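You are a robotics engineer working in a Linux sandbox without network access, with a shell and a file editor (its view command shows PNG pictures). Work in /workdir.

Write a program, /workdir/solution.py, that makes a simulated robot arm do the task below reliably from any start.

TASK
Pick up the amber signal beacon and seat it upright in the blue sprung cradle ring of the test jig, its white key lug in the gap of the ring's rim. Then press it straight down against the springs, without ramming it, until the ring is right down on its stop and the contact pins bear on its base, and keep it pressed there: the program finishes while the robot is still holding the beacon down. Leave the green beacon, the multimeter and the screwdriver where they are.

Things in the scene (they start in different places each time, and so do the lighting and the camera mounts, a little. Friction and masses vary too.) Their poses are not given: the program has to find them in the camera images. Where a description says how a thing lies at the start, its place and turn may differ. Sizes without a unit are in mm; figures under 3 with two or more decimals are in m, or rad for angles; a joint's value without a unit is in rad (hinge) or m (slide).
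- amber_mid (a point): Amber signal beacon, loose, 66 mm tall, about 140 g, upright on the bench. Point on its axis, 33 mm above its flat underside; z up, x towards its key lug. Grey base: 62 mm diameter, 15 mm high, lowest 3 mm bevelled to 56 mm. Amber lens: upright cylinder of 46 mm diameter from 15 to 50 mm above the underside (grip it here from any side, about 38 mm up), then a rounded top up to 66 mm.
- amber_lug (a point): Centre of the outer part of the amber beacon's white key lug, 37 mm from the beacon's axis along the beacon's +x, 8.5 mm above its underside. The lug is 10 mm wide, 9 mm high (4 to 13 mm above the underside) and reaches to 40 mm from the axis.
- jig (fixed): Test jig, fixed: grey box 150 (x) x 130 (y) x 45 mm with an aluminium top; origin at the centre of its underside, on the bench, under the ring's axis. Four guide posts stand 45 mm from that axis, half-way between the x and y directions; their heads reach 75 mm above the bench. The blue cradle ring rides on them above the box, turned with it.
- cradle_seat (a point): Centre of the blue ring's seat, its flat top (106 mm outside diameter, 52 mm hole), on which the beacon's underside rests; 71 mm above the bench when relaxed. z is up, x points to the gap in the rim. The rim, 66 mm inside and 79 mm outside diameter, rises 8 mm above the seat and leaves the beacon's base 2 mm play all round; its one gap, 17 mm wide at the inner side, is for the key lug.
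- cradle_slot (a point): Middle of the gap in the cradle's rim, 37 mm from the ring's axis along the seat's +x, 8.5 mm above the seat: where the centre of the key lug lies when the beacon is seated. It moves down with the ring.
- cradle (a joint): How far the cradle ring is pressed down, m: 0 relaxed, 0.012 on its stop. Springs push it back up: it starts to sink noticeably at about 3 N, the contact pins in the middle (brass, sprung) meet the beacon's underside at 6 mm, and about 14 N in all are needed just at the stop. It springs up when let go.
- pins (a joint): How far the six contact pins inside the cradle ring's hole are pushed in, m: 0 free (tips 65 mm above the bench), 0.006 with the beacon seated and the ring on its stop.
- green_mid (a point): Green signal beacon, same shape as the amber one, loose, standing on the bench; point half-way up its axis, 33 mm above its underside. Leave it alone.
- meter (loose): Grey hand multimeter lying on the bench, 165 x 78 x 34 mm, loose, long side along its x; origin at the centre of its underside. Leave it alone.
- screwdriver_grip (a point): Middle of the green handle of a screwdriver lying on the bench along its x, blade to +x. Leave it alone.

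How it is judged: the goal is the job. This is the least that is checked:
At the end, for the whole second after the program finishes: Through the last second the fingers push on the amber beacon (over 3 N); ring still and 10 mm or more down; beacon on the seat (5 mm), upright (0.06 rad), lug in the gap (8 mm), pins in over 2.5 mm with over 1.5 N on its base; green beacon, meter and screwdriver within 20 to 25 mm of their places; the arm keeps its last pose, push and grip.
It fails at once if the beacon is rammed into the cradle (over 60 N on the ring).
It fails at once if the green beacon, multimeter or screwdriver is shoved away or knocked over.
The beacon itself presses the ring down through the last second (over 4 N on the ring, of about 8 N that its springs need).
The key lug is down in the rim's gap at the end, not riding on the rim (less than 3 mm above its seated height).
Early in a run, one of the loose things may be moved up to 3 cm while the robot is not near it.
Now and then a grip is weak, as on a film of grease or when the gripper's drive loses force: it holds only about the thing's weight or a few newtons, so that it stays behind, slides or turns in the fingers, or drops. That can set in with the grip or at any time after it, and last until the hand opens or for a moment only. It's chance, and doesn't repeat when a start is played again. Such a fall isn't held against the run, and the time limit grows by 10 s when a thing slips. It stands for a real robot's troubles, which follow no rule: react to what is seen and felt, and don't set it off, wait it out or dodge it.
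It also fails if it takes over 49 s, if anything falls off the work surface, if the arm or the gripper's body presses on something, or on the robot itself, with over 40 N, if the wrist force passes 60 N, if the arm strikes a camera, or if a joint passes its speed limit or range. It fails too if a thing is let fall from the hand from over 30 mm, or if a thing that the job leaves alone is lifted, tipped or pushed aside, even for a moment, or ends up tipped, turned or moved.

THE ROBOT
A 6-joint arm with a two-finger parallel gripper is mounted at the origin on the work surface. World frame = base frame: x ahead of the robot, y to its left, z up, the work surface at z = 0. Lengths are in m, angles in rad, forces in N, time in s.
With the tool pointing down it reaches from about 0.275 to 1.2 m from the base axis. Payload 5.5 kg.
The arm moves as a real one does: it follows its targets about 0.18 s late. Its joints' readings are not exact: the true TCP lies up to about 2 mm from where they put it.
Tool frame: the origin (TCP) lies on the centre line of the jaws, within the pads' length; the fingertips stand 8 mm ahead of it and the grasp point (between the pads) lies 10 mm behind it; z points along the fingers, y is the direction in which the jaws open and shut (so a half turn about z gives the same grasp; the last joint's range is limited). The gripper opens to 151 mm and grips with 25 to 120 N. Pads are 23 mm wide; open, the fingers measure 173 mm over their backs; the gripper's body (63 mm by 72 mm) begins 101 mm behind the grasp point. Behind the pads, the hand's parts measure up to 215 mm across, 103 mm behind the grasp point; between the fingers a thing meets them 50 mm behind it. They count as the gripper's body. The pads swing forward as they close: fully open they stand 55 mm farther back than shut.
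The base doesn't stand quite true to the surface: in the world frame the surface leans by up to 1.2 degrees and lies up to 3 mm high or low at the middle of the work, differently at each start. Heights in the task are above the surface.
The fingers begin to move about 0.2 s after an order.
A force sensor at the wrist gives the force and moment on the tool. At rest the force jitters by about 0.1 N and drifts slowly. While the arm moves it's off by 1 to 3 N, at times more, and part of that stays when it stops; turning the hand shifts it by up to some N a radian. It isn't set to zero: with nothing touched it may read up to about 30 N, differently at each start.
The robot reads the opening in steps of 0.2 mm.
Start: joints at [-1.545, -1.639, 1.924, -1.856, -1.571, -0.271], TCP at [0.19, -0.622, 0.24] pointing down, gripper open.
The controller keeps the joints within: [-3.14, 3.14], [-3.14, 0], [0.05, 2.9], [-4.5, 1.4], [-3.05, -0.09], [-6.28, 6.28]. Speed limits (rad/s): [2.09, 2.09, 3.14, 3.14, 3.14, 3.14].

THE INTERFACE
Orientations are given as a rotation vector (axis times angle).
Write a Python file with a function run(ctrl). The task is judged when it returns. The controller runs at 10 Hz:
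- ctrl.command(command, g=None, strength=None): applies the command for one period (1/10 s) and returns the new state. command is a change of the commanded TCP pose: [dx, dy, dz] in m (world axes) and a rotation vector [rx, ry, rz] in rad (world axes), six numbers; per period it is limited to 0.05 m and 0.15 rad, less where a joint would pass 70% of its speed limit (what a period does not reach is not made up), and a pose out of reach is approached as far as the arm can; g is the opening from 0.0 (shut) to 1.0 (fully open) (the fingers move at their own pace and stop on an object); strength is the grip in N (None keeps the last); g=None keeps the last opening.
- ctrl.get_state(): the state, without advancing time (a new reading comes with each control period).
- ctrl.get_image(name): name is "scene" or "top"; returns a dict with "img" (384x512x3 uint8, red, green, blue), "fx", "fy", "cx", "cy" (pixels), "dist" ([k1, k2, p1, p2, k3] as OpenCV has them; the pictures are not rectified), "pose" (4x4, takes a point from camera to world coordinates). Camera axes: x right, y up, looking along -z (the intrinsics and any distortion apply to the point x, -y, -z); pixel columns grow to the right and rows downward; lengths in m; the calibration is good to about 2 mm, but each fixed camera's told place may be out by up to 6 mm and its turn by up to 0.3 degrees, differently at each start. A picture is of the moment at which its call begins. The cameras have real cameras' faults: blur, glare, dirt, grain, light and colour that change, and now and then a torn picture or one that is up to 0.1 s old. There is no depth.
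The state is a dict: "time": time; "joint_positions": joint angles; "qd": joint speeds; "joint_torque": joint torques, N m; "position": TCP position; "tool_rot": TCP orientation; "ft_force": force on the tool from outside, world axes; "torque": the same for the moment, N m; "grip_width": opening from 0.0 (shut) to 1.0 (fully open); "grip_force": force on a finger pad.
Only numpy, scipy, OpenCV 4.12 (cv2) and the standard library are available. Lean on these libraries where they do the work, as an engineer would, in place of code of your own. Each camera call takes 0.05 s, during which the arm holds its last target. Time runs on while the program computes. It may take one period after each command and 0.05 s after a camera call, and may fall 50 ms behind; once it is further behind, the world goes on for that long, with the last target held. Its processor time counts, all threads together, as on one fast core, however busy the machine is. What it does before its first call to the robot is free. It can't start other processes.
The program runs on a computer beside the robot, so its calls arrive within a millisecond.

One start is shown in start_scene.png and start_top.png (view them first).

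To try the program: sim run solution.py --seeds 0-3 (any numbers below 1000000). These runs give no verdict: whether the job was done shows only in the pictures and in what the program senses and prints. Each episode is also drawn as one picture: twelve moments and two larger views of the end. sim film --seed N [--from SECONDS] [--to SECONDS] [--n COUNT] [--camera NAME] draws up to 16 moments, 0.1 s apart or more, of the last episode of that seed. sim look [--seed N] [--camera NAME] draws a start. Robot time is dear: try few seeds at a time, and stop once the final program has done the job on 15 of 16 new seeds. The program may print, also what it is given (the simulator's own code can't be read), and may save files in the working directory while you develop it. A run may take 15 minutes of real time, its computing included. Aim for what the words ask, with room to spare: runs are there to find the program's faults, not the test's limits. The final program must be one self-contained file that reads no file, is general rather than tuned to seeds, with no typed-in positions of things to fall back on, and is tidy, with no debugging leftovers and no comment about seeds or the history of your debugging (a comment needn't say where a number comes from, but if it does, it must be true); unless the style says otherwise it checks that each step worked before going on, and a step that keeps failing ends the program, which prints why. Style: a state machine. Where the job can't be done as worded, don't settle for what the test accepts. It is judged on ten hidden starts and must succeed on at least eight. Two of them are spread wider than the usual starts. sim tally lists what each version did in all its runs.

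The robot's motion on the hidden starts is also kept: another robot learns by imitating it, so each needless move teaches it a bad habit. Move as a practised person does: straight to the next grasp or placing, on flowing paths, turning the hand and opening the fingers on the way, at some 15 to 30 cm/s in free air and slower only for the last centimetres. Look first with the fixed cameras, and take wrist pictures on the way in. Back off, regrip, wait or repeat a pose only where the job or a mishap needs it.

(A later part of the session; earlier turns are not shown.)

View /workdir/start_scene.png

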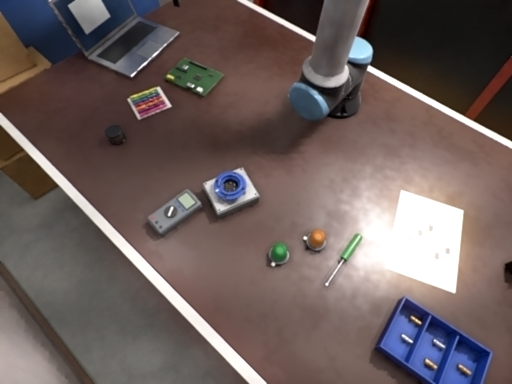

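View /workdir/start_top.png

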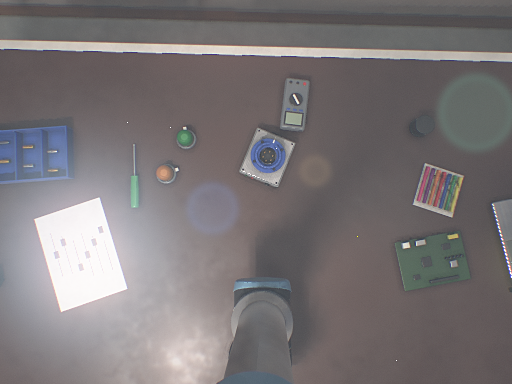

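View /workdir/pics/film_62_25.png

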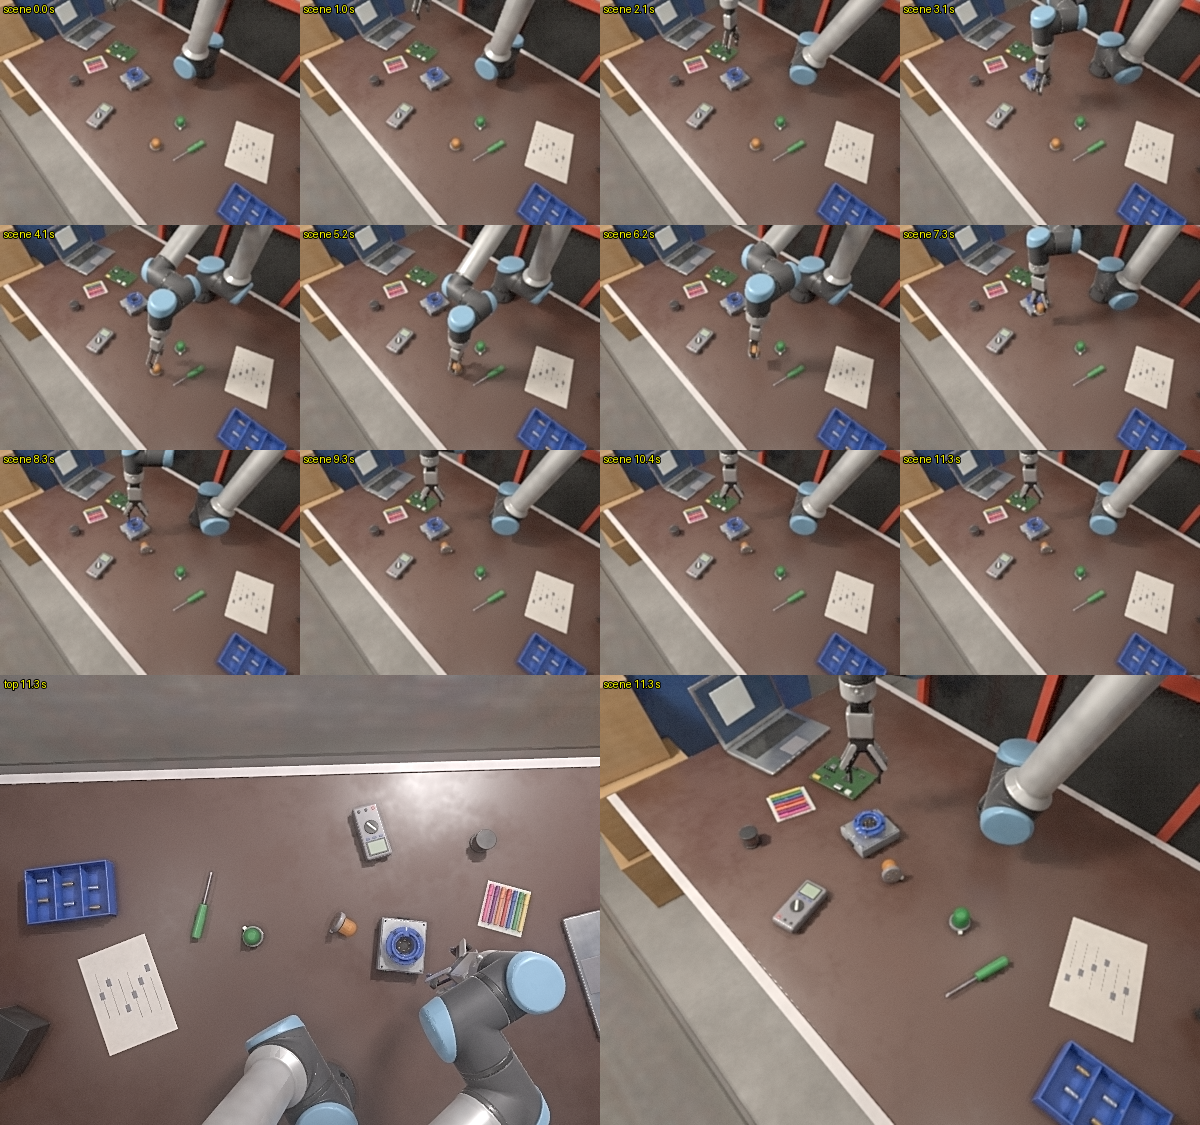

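```bash
cd /workdir && sim run solution.py --seeds 100-103
```

```text
seed 100: ran (13.99 s, 0.19 s of it while the program computed)
  peaks (forces smoothed over 0.04 s; joint_speed as a share of its limit): {'wrist_N': 28.51, 'joint_speed': 0.43}
  printed:
      0.0 s  survey
      0.0 s  approach
      5.0 s  grasp
      5.6 s  carry
      8.5 s  lower
      9.6 s  press
     12.0 s  hold
    Done: the beacon is held on the stop with 21 N
seed 101: ran (14.96 s, 0.16 s of it while the program computed)
  peaks (forces smoothed over 0.04 s; joint_speed as a share of its limit): {'wrist_N': 29.25, 'joint_speed': 0.39}
  printed:
      0.0 s  survey
      0.0 s  approach
      4.9 s  grasp
      5.5 s  carry
      5.6 s  set_back
             the grip is weak
      6.3 s  grasp
      6.8 s  carry
      9.6 s  lower
     10.7 s  press
     13.0 s  hold
    Done: the beacon is held on the stop with 21 N
seed 102: ran (10.87 s, 0.12 s of it while the program computed)
  peaks (forces smoothed over 0.04 s; joint_speed as a share of its limit): {'wrist_N': 27.37, 'joint_speed': 0.4}
  printed:
      0.0 s  survey
      0.0 s  approach
      4.1 s  grasp
      4.7 s  carry
      6.7 s  lower
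      7.9 s  press
      8.9 s  hold
    Done: the beacon is held on the stop with 21 N
seed 103: ran (12.21 s, 0.21 s of it while the program computed)
  peaks (forces smoothed over 0.04 s; joint_speed as a share of its limit): {'wrist_N': 28.74, 'joint_speed': 0.53}
  printed:
      0.0 s  survey
      0.0 s  approach
      4.2 s  grasp
      4.8 s  carry
      8.2 s  lower
      9.3 s  press
     10.2 s  hold
    Done: the beacon is held on the stop with 21 N
seed 100 drawn, picture: /workdir/pics/film_66_100.png
seed 101 drawn, picture: /workdir/pics/film_66_101.png
seed 102 drawn, picture: /workdir/pics/film_66_102.png
seed 103 drawn, picture: /workdir/pics/film_66_103.png
4 run
```

View /workdir/pics/film_66_100.png

View /workdir/pics/film_66_101.png

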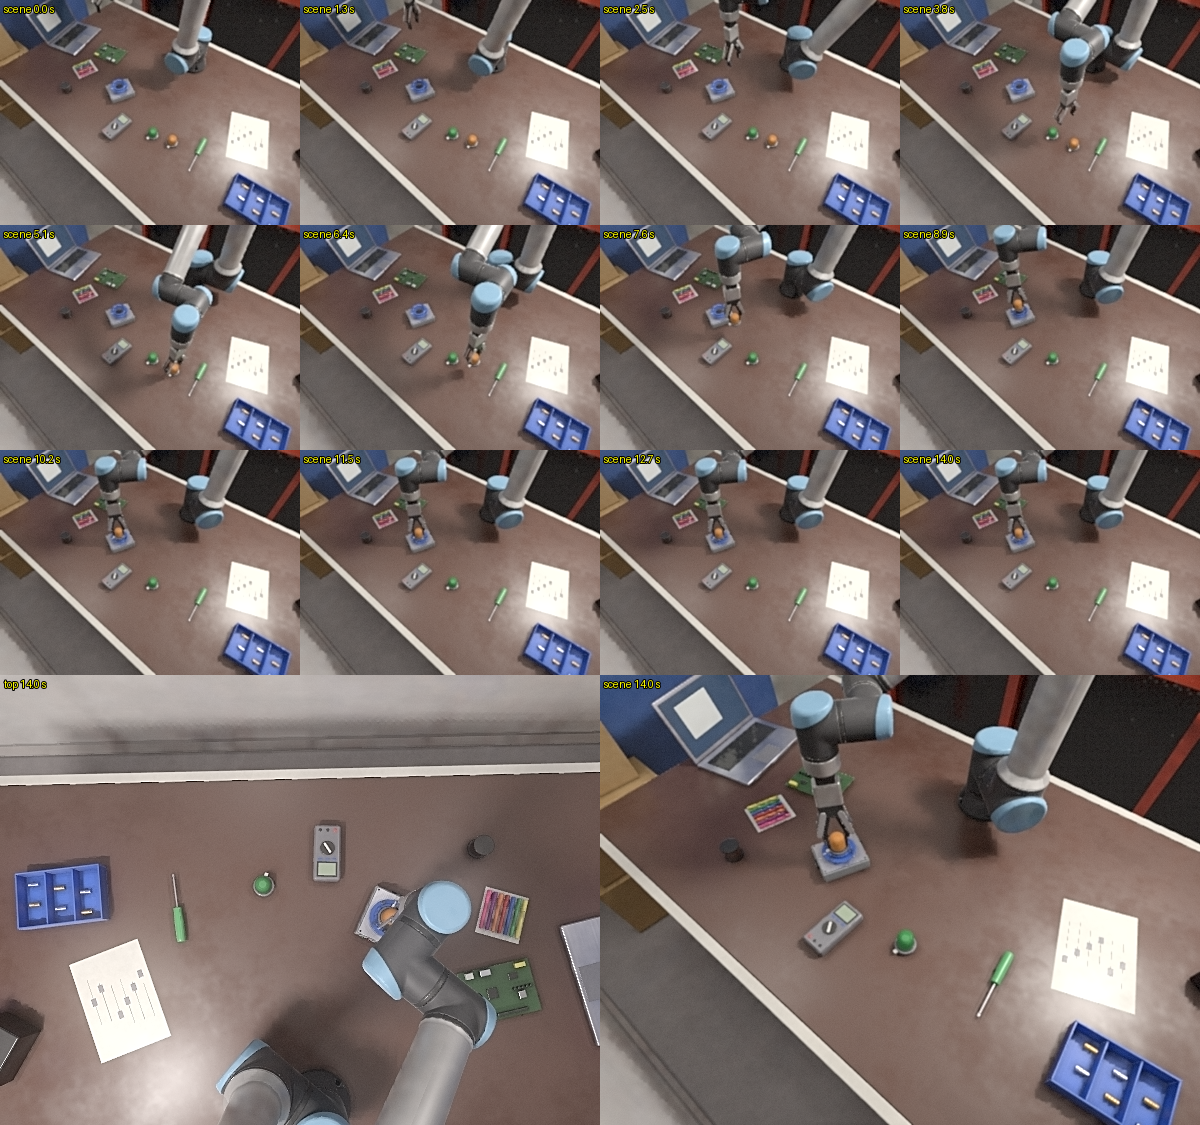

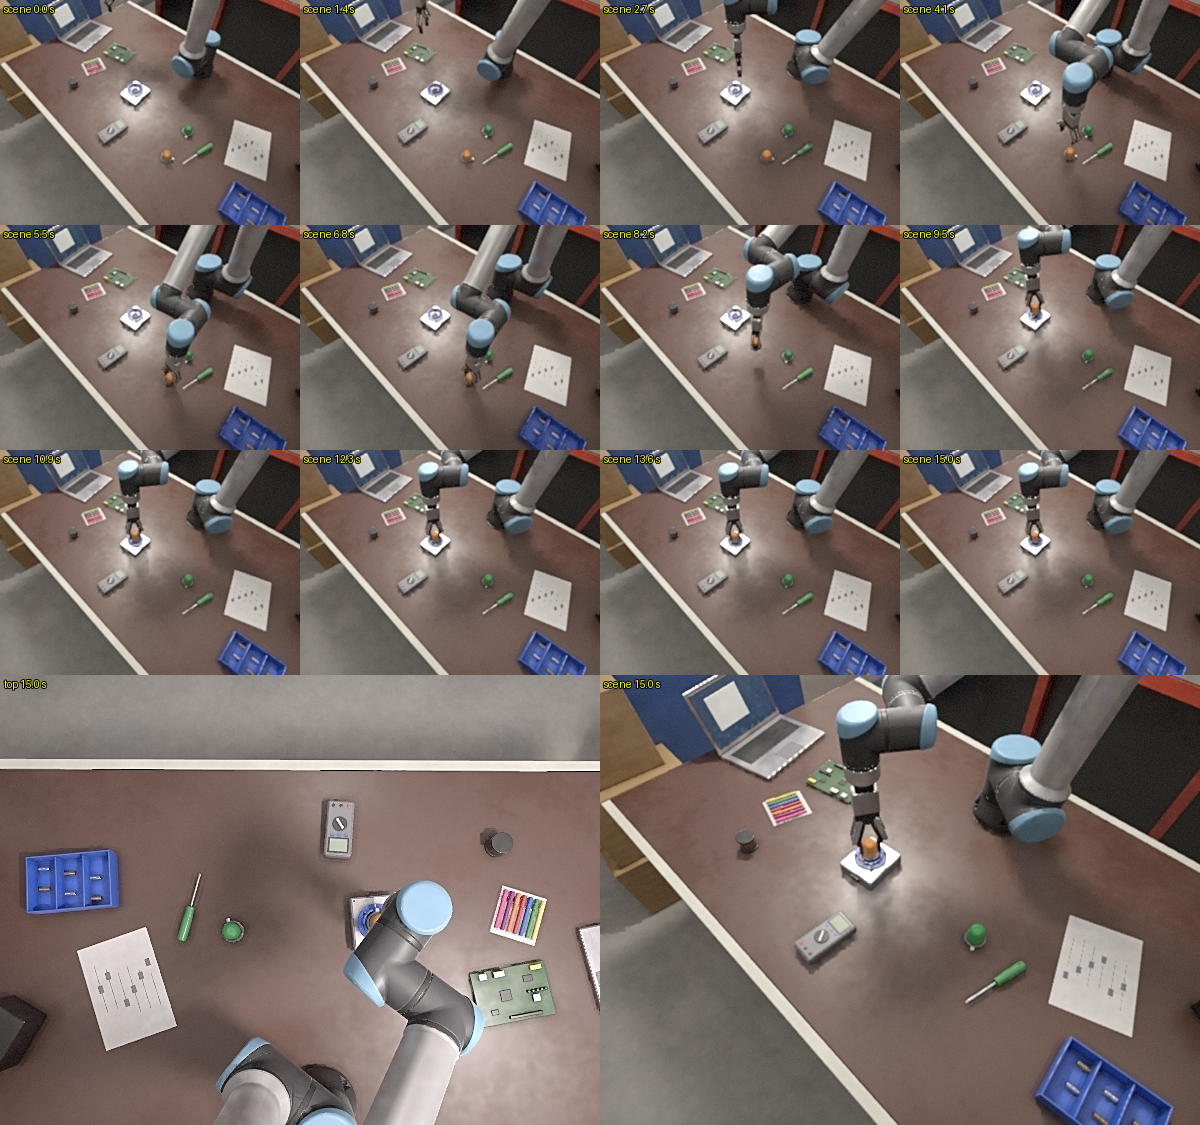

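```bash
cd /workdir && sim run solution.py --seeds 104-109
```

```text
seed 104: ran (12.37 s, 0.12 s of it while the program computed)
  peaks (forces smoothed over 0.04 s; joint_speed as a share of its limit): {'wrist_N': 26.84, 'joint_speed': 0.5}
  printed:
      0.0 s  survey
      0.0 s  approach
      4.2 s  grasp
      4.8 s  carry
      6.9 s  lower
      8.2 s  press
     10.5 s  hold
    Done: the beacon is held on the stop with 23 N
seed 105: ran (11.16 s, 0.16 s of it while the program computed)
  peaks (forces smoothed over 0.04 s; joint_speed as a share of its limit): {'wrist_N': 30.31, 'joint_speed': 0.42}
  printed:
      0.0 s  survey
      0.0 s  approach
      4.4 s  grasp
      5.0 s  carry
      7.1 s  lower
      8.3 s  press
      9.2 s  hold
    Done: the beacon is held on the stop with 20 N
seed 106: ran (11.8 s, 0.15 s of it while the program computed)
  peaks (forces smoothed over 0.04 s; joint_speed as a share of its limit): {'wrist_N': 28.29, 'joint_speed': 0.51}
  printed:
      0.0 s  survey
      0.0 s  approach
      4.4 s  grasp
      5.0 s  carry
      7.5 s  lower
      8.5 s  press
      9.8 s  hold
    Done: the beacon is held on the stop with 21 N
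seed 107: ran (13.1 s, 0.15 s of it while the program computed)
  peaks (forces smoothed over 0.04 s; joint_speed as a share of its limit): {'wrist_N': 28.8, 'joint_speed': 0.4}
  printed:
      0.0 s  survey
      0.0 s  approach
      4.4 s  grasp
      5.0 s  carry
      7.8 s  lower
      8.7 s  press
     11.1 s  hold
    Done: the beacon is held on the stop with 21 N
seed 108: ran (12.06 s, 0.11 s of it while the program computed)
  peaks (forces smoothed over 0.04 s; joint_speed as a share of its limit): {'wrist_N': 22.92, 'joint_speed': 0.53}
  printed:
      0.0 s  survey
      0.0 s  approach
      4.5 s  grasp
      5.1 s  carry
      8.0 s  lower
      9.2 s  press
     10.4 s  hold
    Done: the beacon is held on the stop with 24 N
seed 109: ran (16.67 s, 0.12 s of it while the program computed)
  peaks (forces smoothed over 0.04 s; joint_speed as a share of its limit): {'wrist_N': 29.7, 'joint_speed': 0.48}
  printed:
      0.0 s  survey
      0.0 s  approach
      4.6 s  grasp
      5.2 s  carry
      5.3 s  set_back
             the grip is weak
      6.0 s  grasp
      6.5 s  carry
      9.2 s  lower
     10.1 s  press
     11.3 s  back_off
             the beacon landed on the rim
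     12.8 s  lower
     13.3 s  press
     14.7 s  hold
    Done: the beacon is held on the stop with 21 N
seed 104 drawn, picture: /workdir/pics/film_72_104.png
seed 105 drawn, picture: /workdir/pics/film_72_105.png
seed 106 drawn, picture: /workdir/pics/film_72_106.png
seed 107 drawn, picture: /workdir/pics/film_72_107.png
seed 108 drawn, picture: /workdir/pics/film_72_108.png
seed 109 drawn, picture: /workdir/pics/film_72_109.png
6 run
```

View /workdir/pics/film_72_109.png

```bash
cd /workdir && sim run solution.py --seeds 110-115
```

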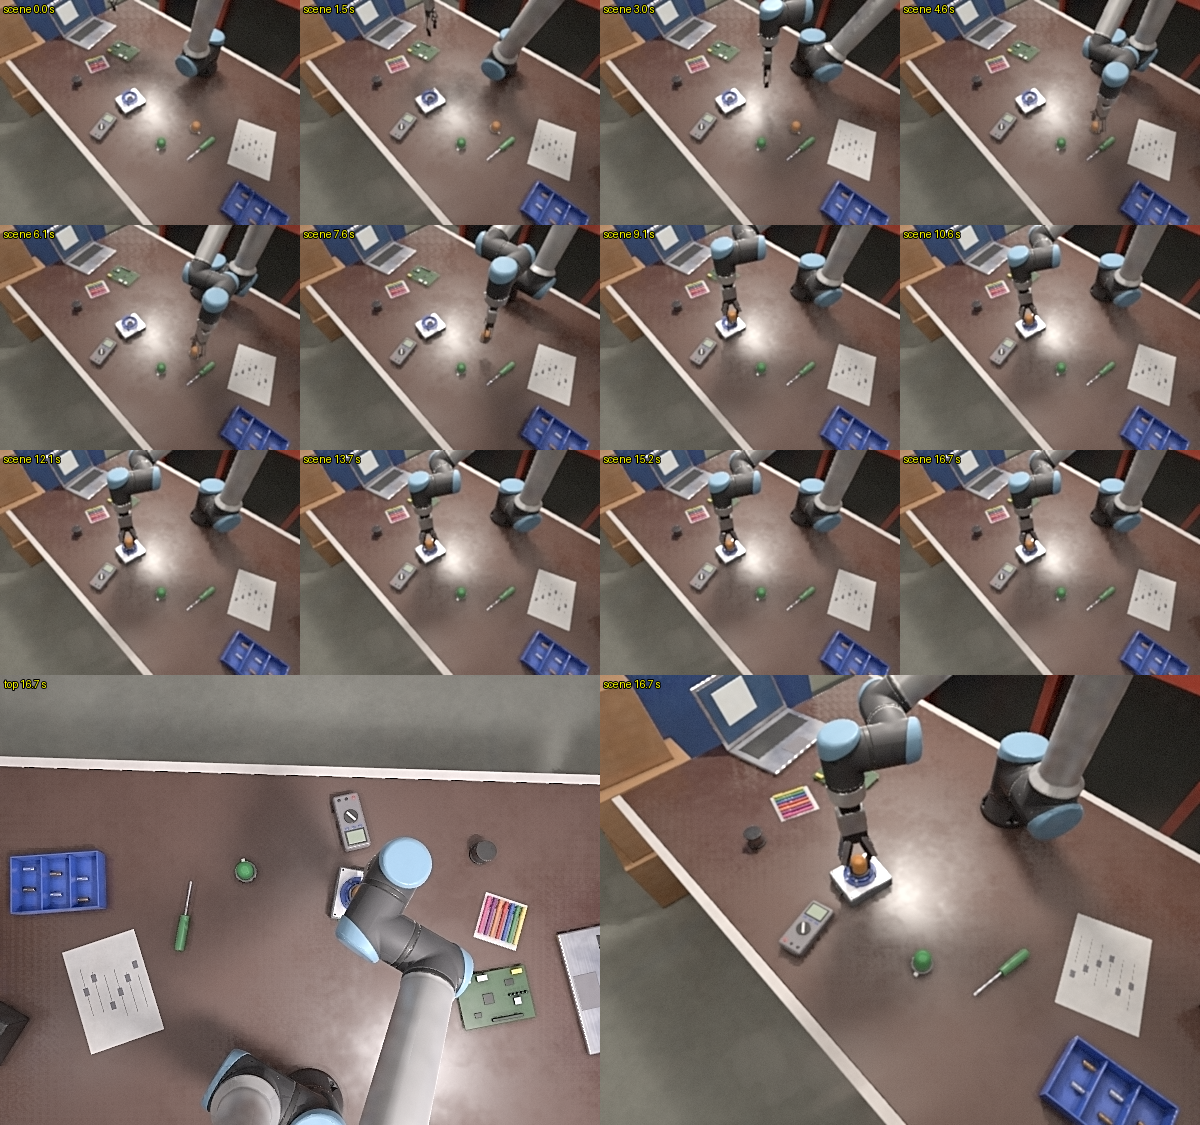

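```text
seed 110: ran (11.72 s, 0.22 s of it while the program computed)
  peaks (forces smoothed over 0.04 s; joint_speed as a share of its limit): {'wrist_N': 26.49, 'joint_speed': 0.46}
  printed:
      0.0 s  survey
      0.0 s  approach
      4.6 s  grasp
      5.2 s  carry
      7.8 s  lower
      8.9 s  press
     10.0 s  hold
    Done: the beacon is held on the stop with 25 N
seed 111: ran (13.87 s, 0.17 s of it while the program computed)
  peaks (forces smoothed over 0.04 s; joint_speed as a share of its limit): {'wrist_N': 28.41, 'joint_speed': 0.52}
  printed:
      0.0 s  survey
      0.0 s  approach
      4.0 s  grasp
      4.6 s  carry
      7.8 s  lower
      9.1 s  press
     11.9 s  hold
    Done: the beacon is held on the stop with 21 N
seed 112: ran (11.36 s, 0.21 s of it while the program computed)
  peaks (forces smoothed over 0.04 s; joint_speed as a share of its limit): {'wrist_N': 25.42, 'joint_speed': 0.48}
  printed:
      0.0 s  survey
      0.0 s  approach
      4.6 s  grasp
      5.2 s  carry
      7.6 s  lower
      8.8 s  press
      9.7 s  hold
    Done: the beacon is held on the stop with 25 N
seed 113: ran (13.77 s, 0.12 s of it while the program computed)
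  peaks (forces smoothed over 0.04 s; joint_speed as a share of its limit): {'wrist_N': 28.77, 'joint_speed': 0.38}
  printed:
      0.0 s  survey
      0.0 s  approach
      4.7 s  grasp
      5.3 s  carry
      5.4 s  set_back
             the grip is weak
      6.1 s  grasp
      6.6 s  carry
      9.7 s  lower
     10.9 s  press
     11.8 s  hold
    Done: the beacon is held on the stop with 22 N
seed 114: ran (11.18 s, 0.13 s of it while the program computed)
  peaks (forces smoothed over 0.04 s; joint_speed as a share of its limit): {'wrist_N': 24.61, 'joint_speed': 0.45}
  printed:
      0.0 s  survey
      0.0 s  approach
      4.0 s  grasp
      4.6 s  carry
      7.6 s  lower
      8.7 s  press
      9.6 s  hold
    Done: the beacon is held on the stop with 25 N
seed 115: ran (12.33 s, 0.23 s of it while the program computed)
  peaks (forces smoothed over 0.04 s; joint_speed as a share of its limit): {'wrist_N': 27.56, 'joint_speed': 0.54}
  printed:
      0.0 s  survey
      0.0 s  approach
      4.0 s  grasp
      4.6 s  carry
      4.7 s  set_back
             the grip is weak
      5.4 s  grasp
      5.9 s  carry
      8.2 s  lower
      9.3 s  press
     10.3 s  hold
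    Done: the beacon is held on the stop with 21 N
seed 110 drawn, picture: /workdir/pics/film_78_110.png
seed 111 drawn, picture: /workdir/pics/film_78_111.png
seed 112 drawn, picture: /workdir/pics/film_78_112.png
seed 113 drawn, picture: /workdir/pics/film_78_113.png
seed 114 drawn, picture: /workdir/pics/film_78_114.png
seed 115 drawn, picture: /workdir/pics/film_78_115.png
6 run
```

```bash
cd /workdir && python3 - <<'E'
import cv2,glob,numpy as np,pickle
T=[]
for s in range(100,116):
    im=cv2.imread(sorted(glob.glob(f'pics/film_*_{s}.png'))[-1])[675:,600:].astype(np.float32)
    b,g,r=cv2.split(im); t=cv2.GaussianBlur(r-0.1*g-0.9*b,(0,0),4); t[:120]=0;t[280:]=0;t[:,:170]=0;t[:,380:]=0
    x,y=cv2.minMaxLoc(t)[3]
    c=cv2.resize(im[y-32:y+48,x-40:x+40],(320,320),interpolation=cv2.INTER_CUBIC).clip(0,255).astype(np.uint8)
    cv2.putText(c,str(s),(4,22),0,.7,(0,255,255),2);T.append(c)
cv2.imwrite('f.png',np.vstack([np.hstack(T[i:i+4]) for i in range(0,16,4)]))
for f in sorted(glob.glob('d/r_*.pkl')):
    out,ev=pickle.load(open(f,'rb'))
    S=[e[3] for e in ev if e[0]=='cmd']
    g=np.array([s['grip_force'] for s in S]); w=np.array([s['grip_width']*151 for s in S])
    i=np.argmax(g>40)
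    if g[i:i+8].min()<36: print(f,np.round(g[i-1:i+16]).astype(int),np.round(w[i:i+6],1),np.round([s['position'][2]*1e3 for s in S[i:i+6]],1))
E
```

View /workdir/f.png

```text
d/r_429368.pkl [ 0 62 62 29 21 21 21 21 21 21 21 21 21 21 21 21 21] [44.  44.  44.7 44.9 44.9 44.9] [29.  29.  28.7 30.1 35.3 45.3]
d/r_437311.pkl [ 0 62 62 29 22 22 22 22 22 22 22 22 22 22 22 22 22] [43.7 43.7 44.7 44.9 44.9 44.9] [25.4 25.4 25.3 26.6 31.8 41.9]
d/r_471292.pkl [ 0 62 62 61 62  0  0  0  0  0  0  0  0  0  0  0  0] [43.5 43.5 43.5 43.5 49.9 49.9] [28.2 28.2 28.3 29.4 34.8 44.8]
```

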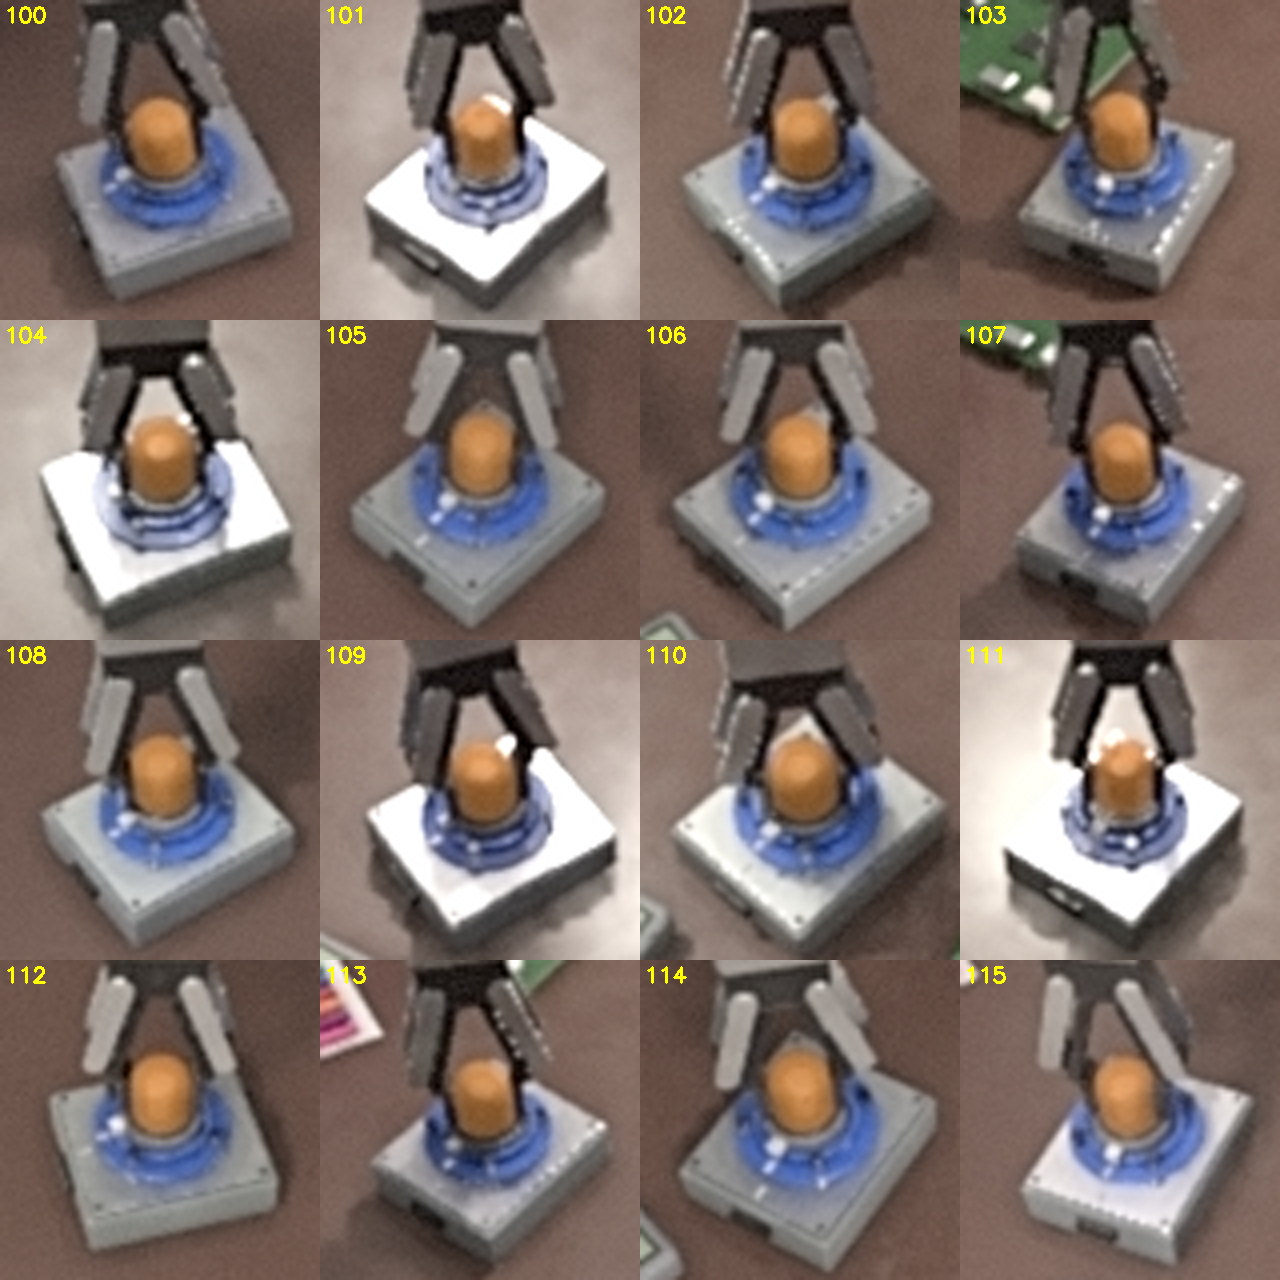

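```bash
cd /workdir && sim tally | tail -30; grep -n 'open(\|import ' solution.py
```

```text
versions 1-17: 42 runs
version 18, dev_slid7.py: 1 runs, on seeds 23; peak wrist force 27 N, highest fall 0 mm, largest shift of a thing to be left alone 0 mm
version 19, dev_yaw.py: 1 runs, on seeds 24; peak wrist force 26 N, highest fall 0 mm, largest shift of a thing to be left alone 0 mm
version 20, dev_dropjig.py: 2 runs, on seeds 25-26; peak wrist force 21 N, highest fall 26 mm, largest shift of a thing to be left alone 0 mm
version 21, dev_dropring.py: 1 runs, on seeds 27; peak wrist force 25 N, highest fall 5 mm, largest shift of a thing to be left alone 0 mm
version 22, dev_weak.py: 1 runs, on seeds 28; peak wrist force 29 N, highest fall 0 mm, largest shift of a thing to be left alone 0 mm
version 23, dev_yaw.py: 1 runs, on seeds 29; peak wrist force 26 N, highest fall 0 mm, largest shift of a thing to be left alone 0 mm
version 24, dev_drop.py: 1 runs, on seeds 30; peak wrist force 13 N, highest fall 90 mm, largest shift of a thing to be left alone 3 mm
version 25, dev_weak.py: 1 runs, on seeds 28; peak wrist force 27 N, highest fall 0 mm, largest shift of a thing to be left alone 0 mm
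version 26, dev_yaw.py: 2 runs, on seeds 29,31; peak wrist force 27 N, highest fall 0 mm, largest shift of a thing to be left alone 0 mm
version 27, dev_x.py: 8 runs, on seeds 32-39; peak wrist force 31 N, highest fall 0 mm, largest shift of a thing to be left alone 0 mm
version 28, dev_dropjig.py: 1 runs, on seeds 25; peak wrist force 14 N, highest fall 26 mm, largest shift of a thing to be left alone 0 mm
version 29, solution.py as it stands: 16 runs, on seeds 100-115; peak wrist force 30 N, highest fall 0 mm, largest shift of a thing to be left alone 0 mm
9:import collections
10:import copy
12:import cv2
13:import numpy as np
14:from scipy.ndimage import uniform_filter1d
15:from scipy.spatial.transform import Rotation
```

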